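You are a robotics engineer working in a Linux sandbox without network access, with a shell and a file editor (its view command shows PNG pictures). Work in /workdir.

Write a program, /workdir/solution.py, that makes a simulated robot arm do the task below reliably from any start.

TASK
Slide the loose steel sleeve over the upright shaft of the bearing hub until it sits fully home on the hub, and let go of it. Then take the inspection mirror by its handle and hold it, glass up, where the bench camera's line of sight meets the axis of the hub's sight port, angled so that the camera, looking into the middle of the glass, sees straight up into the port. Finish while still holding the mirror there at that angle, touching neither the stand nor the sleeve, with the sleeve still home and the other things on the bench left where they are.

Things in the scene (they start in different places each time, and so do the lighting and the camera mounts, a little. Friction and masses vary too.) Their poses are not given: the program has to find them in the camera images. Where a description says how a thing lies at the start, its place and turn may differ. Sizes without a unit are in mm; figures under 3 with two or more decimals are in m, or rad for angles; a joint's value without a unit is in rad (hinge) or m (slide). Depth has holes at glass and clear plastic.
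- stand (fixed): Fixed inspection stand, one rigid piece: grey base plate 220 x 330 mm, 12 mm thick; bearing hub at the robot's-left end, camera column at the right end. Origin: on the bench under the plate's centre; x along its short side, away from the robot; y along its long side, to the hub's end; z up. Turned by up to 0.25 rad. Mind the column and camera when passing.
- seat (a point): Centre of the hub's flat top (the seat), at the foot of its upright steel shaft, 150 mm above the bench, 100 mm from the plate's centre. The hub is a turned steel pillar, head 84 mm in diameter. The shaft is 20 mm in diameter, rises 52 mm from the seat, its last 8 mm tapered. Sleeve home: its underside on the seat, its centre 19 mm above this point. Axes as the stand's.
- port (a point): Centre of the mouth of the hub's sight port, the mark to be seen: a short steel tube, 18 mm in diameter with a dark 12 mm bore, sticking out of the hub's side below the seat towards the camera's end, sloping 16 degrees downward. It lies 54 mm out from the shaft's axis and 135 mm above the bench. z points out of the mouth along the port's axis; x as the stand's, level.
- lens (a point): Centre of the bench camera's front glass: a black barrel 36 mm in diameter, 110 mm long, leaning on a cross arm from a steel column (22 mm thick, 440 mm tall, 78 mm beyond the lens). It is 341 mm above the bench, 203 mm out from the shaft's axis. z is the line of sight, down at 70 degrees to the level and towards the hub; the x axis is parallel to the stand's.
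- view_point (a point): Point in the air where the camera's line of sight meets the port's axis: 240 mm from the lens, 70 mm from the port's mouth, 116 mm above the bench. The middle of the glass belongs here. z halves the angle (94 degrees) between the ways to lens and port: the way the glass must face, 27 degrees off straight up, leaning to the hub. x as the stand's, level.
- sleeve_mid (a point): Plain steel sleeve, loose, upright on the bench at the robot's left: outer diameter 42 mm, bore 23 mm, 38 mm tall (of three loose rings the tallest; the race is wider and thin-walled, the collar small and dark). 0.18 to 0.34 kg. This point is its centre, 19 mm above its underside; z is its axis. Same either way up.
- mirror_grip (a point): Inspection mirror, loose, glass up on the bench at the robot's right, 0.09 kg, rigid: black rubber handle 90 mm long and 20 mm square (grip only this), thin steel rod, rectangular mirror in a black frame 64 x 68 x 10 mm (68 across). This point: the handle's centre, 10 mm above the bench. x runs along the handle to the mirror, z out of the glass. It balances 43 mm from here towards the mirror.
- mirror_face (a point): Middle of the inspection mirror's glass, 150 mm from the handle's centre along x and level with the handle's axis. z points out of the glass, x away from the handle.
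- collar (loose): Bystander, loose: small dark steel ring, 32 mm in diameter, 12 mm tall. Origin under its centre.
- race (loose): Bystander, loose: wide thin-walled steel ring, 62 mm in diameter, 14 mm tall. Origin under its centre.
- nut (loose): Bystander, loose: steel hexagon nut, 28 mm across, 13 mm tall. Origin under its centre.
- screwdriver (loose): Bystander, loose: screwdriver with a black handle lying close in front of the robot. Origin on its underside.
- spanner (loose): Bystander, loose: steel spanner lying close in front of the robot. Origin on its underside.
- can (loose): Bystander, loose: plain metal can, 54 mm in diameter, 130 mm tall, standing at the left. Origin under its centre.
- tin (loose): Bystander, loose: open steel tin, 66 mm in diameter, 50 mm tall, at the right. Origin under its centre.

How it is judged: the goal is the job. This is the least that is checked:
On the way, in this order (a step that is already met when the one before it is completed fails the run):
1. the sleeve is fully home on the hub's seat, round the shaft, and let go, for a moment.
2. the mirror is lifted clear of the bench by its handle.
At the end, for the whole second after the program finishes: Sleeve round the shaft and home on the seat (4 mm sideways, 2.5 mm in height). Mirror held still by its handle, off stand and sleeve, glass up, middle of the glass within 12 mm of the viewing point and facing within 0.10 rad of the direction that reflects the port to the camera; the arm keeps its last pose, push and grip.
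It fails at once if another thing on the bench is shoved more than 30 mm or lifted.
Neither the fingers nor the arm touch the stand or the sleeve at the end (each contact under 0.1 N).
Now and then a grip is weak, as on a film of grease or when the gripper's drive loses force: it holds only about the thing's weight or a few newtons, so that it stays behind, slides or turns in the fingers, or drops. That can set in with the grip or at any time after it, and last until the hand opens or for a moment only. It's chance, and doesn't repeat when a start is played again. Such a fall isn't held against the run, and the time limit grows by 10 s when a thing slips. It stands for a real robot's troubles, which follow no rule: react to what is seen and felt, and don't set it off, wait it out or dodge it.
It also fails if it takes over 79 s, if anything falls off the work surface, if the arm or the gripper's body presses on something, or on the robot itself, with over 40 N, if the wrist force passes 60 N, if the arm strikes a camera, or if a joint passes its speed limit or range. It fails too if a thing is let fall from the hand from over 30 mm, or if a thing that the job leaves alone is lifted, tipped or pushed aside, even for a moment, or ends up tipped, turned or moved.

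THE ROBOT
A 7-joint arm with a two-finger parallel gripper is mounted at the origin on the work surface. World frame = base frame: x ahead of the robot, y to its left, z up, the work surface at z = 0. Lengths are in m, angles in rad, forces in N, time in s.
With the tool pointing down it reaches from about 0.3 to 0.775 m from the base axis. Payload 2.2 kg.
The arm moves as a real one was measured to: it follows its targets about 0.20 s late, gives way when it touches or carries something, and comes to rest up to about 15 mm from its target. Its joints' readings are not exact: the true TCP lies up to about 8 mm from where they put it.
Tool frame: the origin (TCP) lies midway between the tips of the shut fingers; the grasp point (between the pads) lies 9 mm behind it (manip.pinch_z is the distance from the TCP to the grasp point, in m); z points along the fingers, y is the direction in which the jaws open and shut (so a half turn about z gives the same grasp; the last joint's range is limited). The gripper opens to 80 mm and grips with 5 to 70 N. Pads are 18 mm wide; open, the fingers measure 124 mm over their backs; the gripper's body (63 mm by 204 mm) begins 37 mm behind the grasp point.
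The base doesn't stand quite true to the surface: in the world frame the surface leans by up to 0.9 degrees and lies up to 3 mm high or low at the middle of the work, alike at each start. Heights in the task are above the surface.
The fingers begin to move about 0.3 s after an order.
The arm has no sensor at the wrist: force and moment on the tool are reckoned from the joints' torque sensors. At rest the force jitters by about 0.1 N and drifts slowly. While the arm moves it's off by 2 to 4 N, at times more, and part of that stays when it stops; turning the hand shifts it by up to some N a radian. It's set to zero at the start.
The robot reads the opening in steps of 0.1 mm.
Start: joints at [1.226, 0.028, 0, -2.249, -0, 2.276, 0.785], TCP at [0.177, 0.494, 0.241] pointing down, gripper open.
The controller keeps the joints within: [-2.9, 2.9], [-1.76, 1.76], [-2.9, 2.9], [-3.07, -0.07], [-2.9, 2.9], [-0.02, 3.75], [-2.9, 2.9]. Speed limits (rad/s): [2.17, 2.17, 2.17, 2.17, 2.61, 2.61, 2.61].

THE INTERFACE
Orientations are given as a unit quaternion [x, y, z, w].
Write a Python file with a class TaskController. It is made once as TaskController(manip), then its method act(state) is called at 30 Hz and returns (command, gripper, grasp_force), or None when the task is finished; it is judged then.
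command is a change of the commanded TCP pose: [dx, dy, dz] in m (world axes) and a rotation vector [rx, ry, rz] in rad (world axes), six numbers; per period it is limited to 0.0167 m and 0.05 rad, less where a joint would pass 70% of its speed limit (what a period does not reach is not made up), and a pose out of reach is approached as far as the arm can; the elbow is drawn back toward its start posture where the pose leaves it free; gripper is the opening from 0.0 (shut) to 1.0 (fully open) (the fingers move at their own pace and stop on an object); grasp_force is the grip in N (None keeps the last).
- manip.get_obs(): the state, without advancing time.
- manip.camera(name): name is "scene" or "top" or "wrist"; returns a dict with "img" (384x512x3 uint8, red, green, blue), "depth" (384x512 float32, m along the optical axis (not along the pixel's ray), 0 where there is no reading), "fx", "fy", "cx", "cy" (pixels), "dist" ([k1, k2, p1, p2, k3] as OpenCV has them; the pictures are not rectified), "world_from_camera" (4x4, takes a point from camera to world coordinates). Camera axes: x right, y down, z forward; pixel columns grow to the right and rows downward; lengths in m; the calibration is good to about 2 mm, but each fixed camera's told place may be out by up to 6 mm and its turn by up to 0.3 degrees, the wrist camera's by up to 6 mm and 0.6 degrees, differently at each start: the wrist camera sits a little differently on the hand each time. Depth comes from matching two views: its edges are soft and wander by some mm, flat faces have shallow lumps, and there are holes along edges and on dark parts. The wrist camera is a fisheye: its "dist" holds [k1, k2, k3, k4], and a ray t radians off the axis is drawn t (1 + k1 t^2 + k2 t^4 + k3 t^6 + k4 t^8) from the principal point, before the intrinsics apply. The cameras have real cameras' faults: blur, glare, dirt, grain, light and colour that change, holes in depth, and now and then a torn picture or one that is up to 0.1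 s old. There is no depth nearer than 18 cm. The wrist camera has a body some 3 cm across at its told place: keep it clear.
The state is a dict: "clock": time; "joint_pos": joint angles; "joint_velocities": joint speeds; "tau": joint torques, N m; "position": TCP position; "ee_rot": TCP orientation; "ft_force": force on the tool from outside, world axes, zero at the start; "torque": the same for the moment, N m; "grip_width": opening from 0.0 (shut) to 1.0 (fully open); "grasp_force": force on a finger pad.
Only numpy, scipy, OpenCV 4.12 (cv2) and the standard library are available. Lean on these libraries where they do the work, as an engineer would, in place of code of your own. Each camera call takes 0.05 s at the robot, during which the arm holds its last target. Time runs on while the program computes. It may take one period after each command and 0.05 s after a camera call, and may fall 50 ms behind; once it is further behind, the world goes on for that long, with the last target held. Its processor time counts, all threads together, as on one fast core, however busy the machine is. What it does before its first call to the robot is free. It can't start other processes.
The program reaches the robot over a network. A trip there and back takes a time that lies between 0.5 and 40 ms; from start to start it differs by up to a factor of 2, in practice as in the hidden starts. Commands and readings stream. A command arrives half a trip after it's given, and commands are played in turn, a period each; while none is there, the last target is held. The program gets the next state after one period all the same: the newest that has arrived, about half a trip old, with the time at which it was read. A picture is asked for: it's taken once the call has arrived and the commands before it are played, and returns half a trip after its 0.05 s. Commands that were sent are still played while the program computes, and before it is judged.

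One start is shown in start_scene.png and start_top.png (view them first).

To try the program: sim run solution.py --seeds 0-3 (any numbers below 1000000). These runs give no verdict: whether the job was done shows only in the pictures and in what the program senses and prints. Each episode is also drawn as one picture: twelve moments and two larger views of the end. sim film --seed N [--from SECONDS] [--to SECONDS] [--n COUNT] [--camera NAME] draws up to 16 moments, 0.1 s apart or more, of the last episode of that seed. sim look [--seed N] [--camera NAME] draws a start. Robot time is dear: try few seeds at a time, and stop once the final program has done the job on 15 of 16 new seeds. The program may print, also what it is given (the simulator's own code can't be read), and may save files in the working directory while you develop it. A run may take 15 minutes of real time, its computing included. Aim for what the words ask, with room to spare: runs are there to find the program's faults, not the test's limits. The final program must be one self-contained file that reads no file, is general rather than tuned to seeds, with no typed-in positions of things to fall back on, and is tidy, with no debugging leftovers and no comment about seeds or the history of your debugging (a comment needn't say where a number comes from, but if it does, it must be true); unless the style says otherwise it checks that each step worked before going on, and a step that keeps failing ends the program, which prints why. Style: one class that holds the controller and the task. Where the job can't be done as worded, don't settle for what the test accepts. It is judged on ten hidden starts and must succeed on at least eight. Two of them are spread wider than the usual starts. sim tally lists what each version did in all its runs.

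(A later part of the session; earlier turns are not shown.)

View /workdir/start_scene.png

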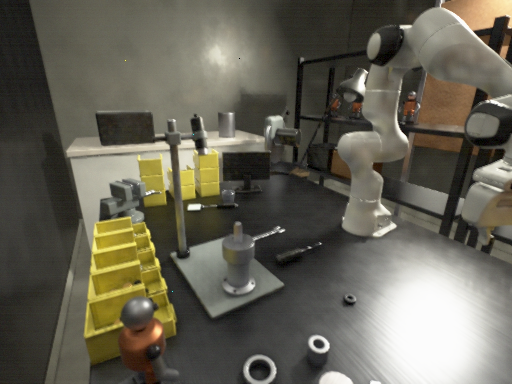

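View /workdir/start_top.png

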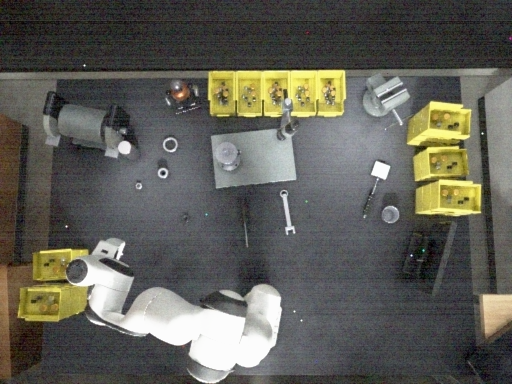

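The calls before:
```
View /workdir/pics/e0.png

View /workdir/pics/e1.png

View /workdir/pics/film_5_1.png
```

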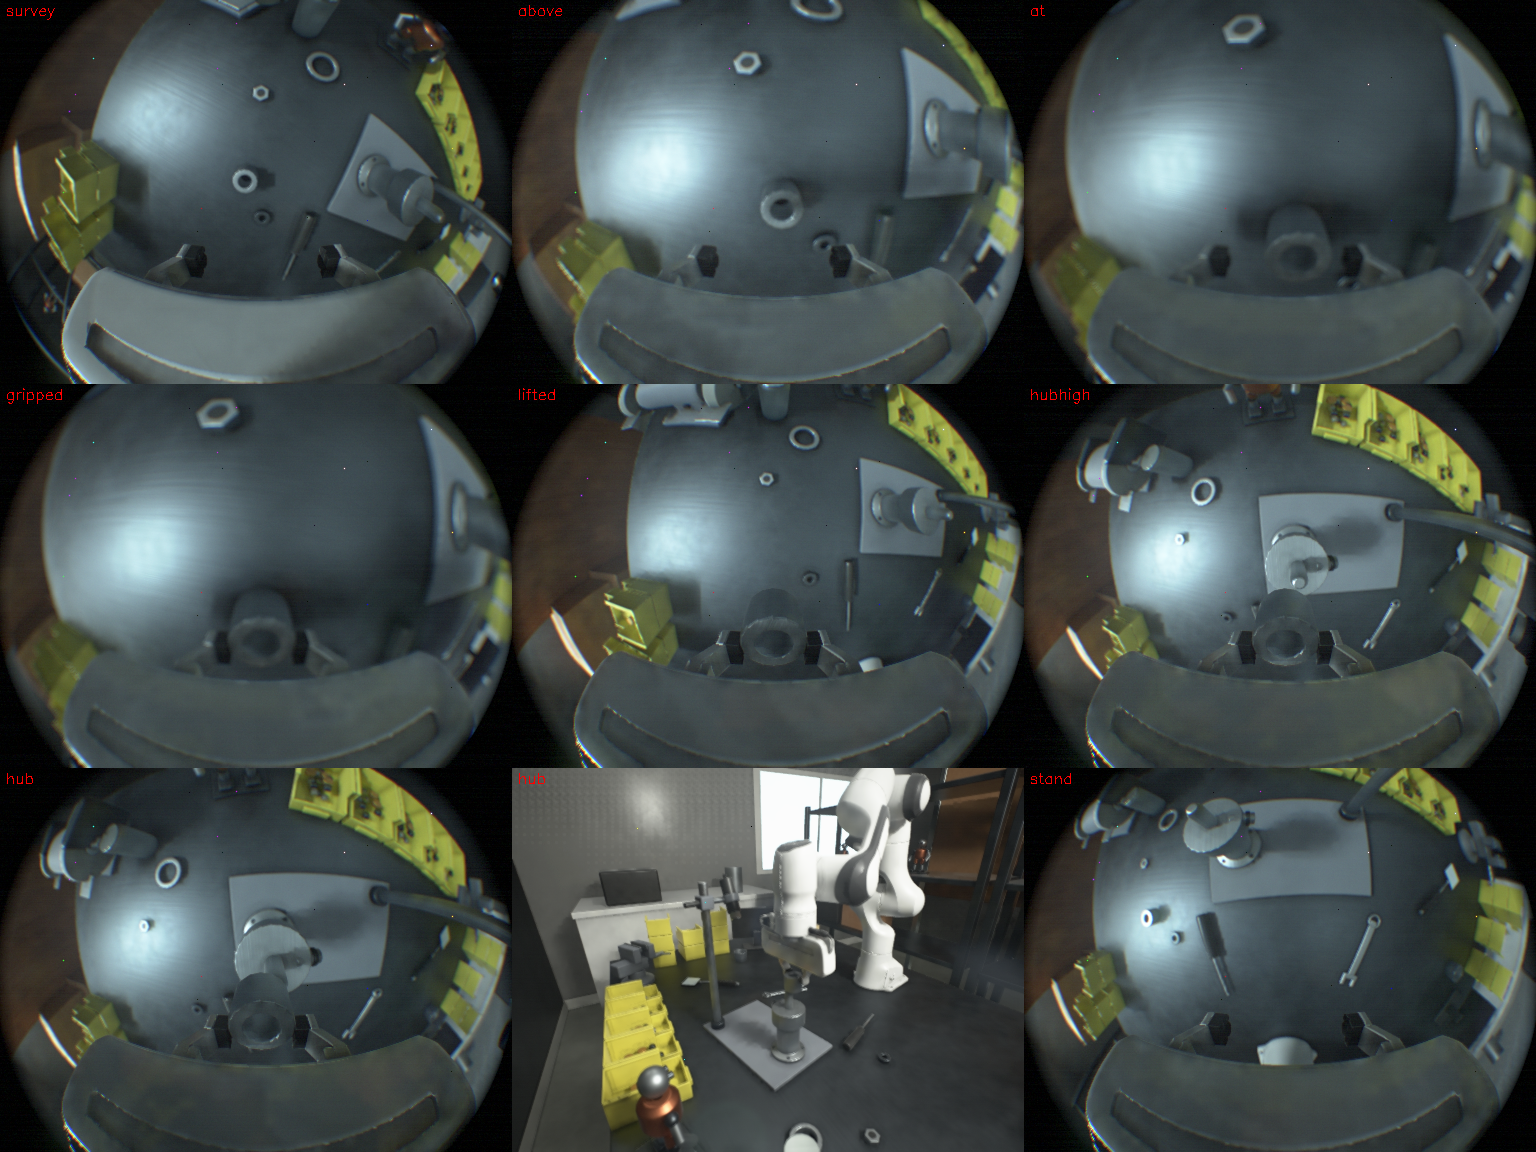

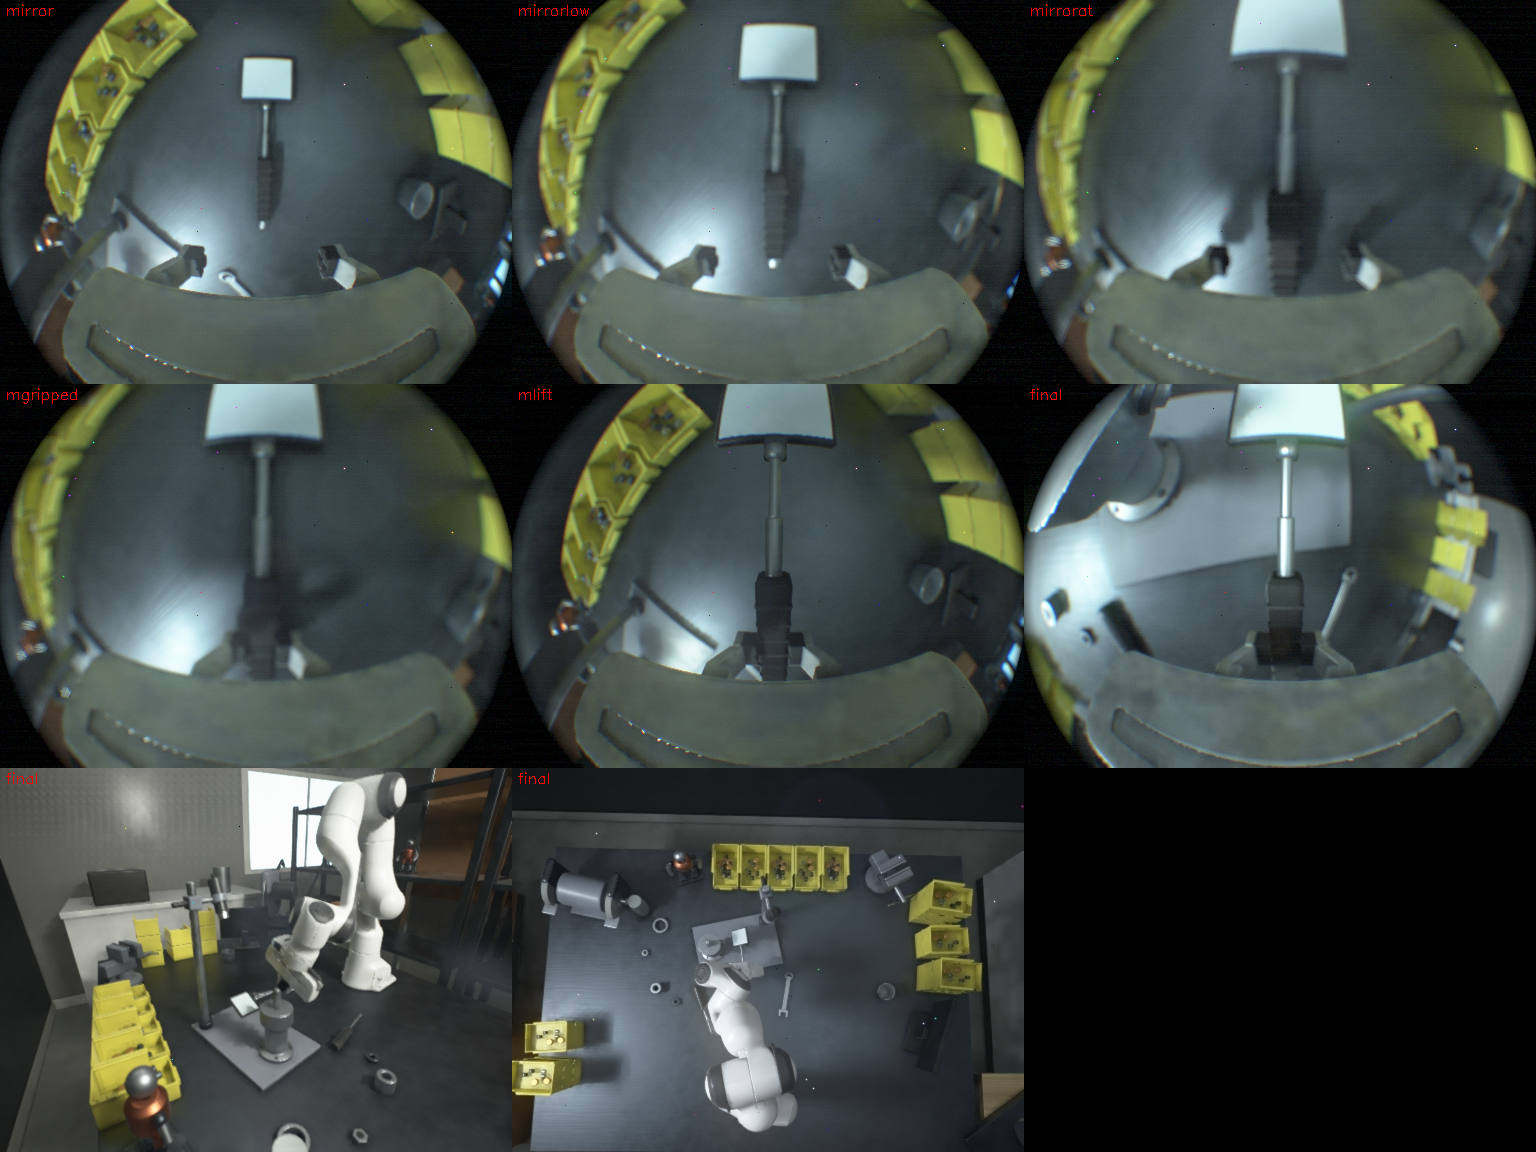

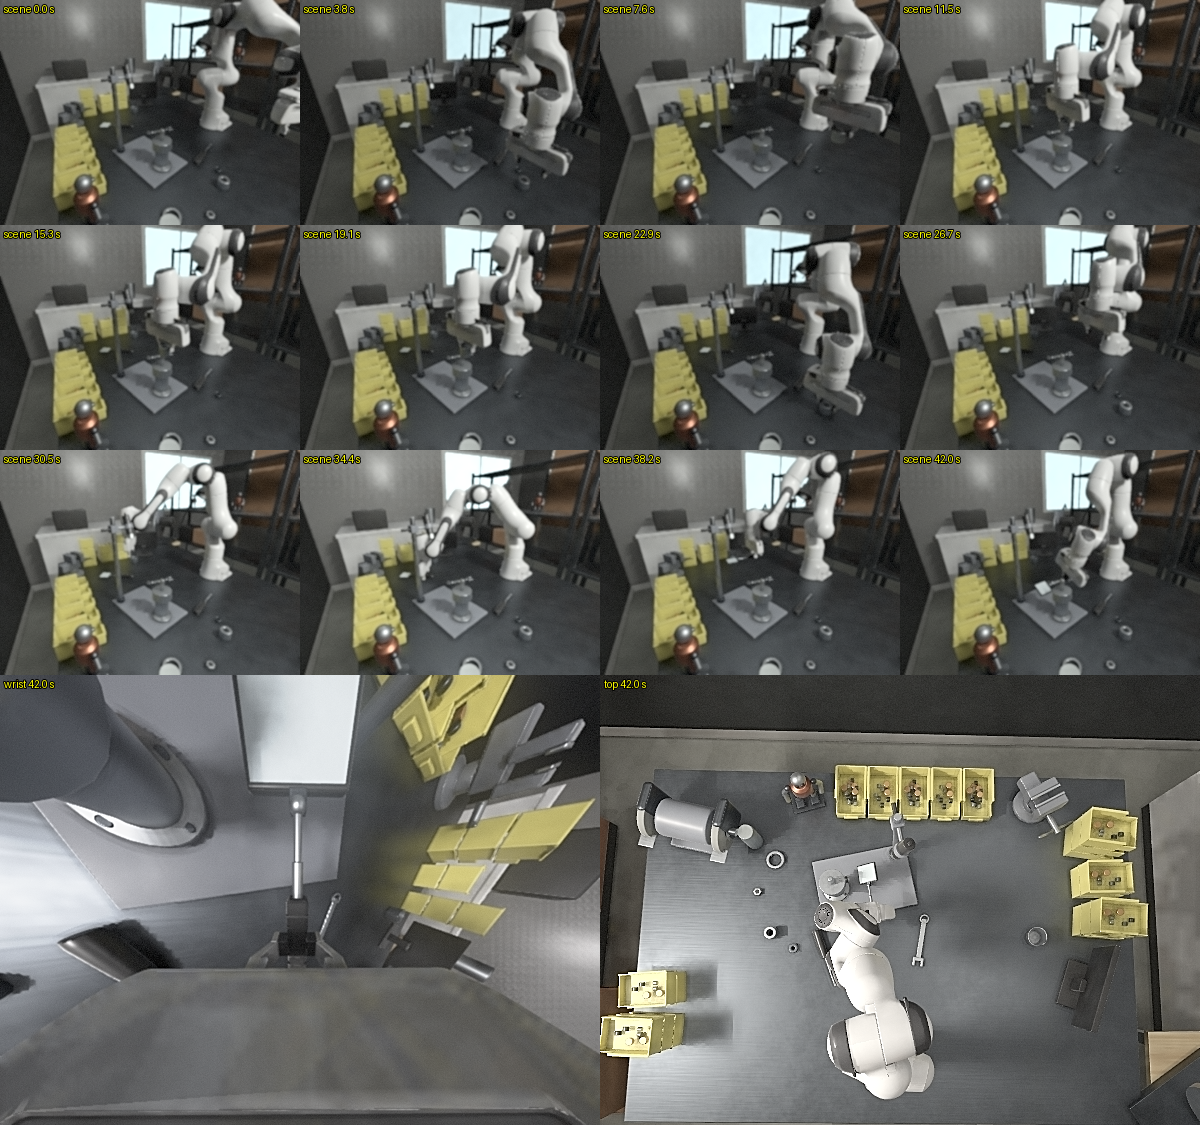

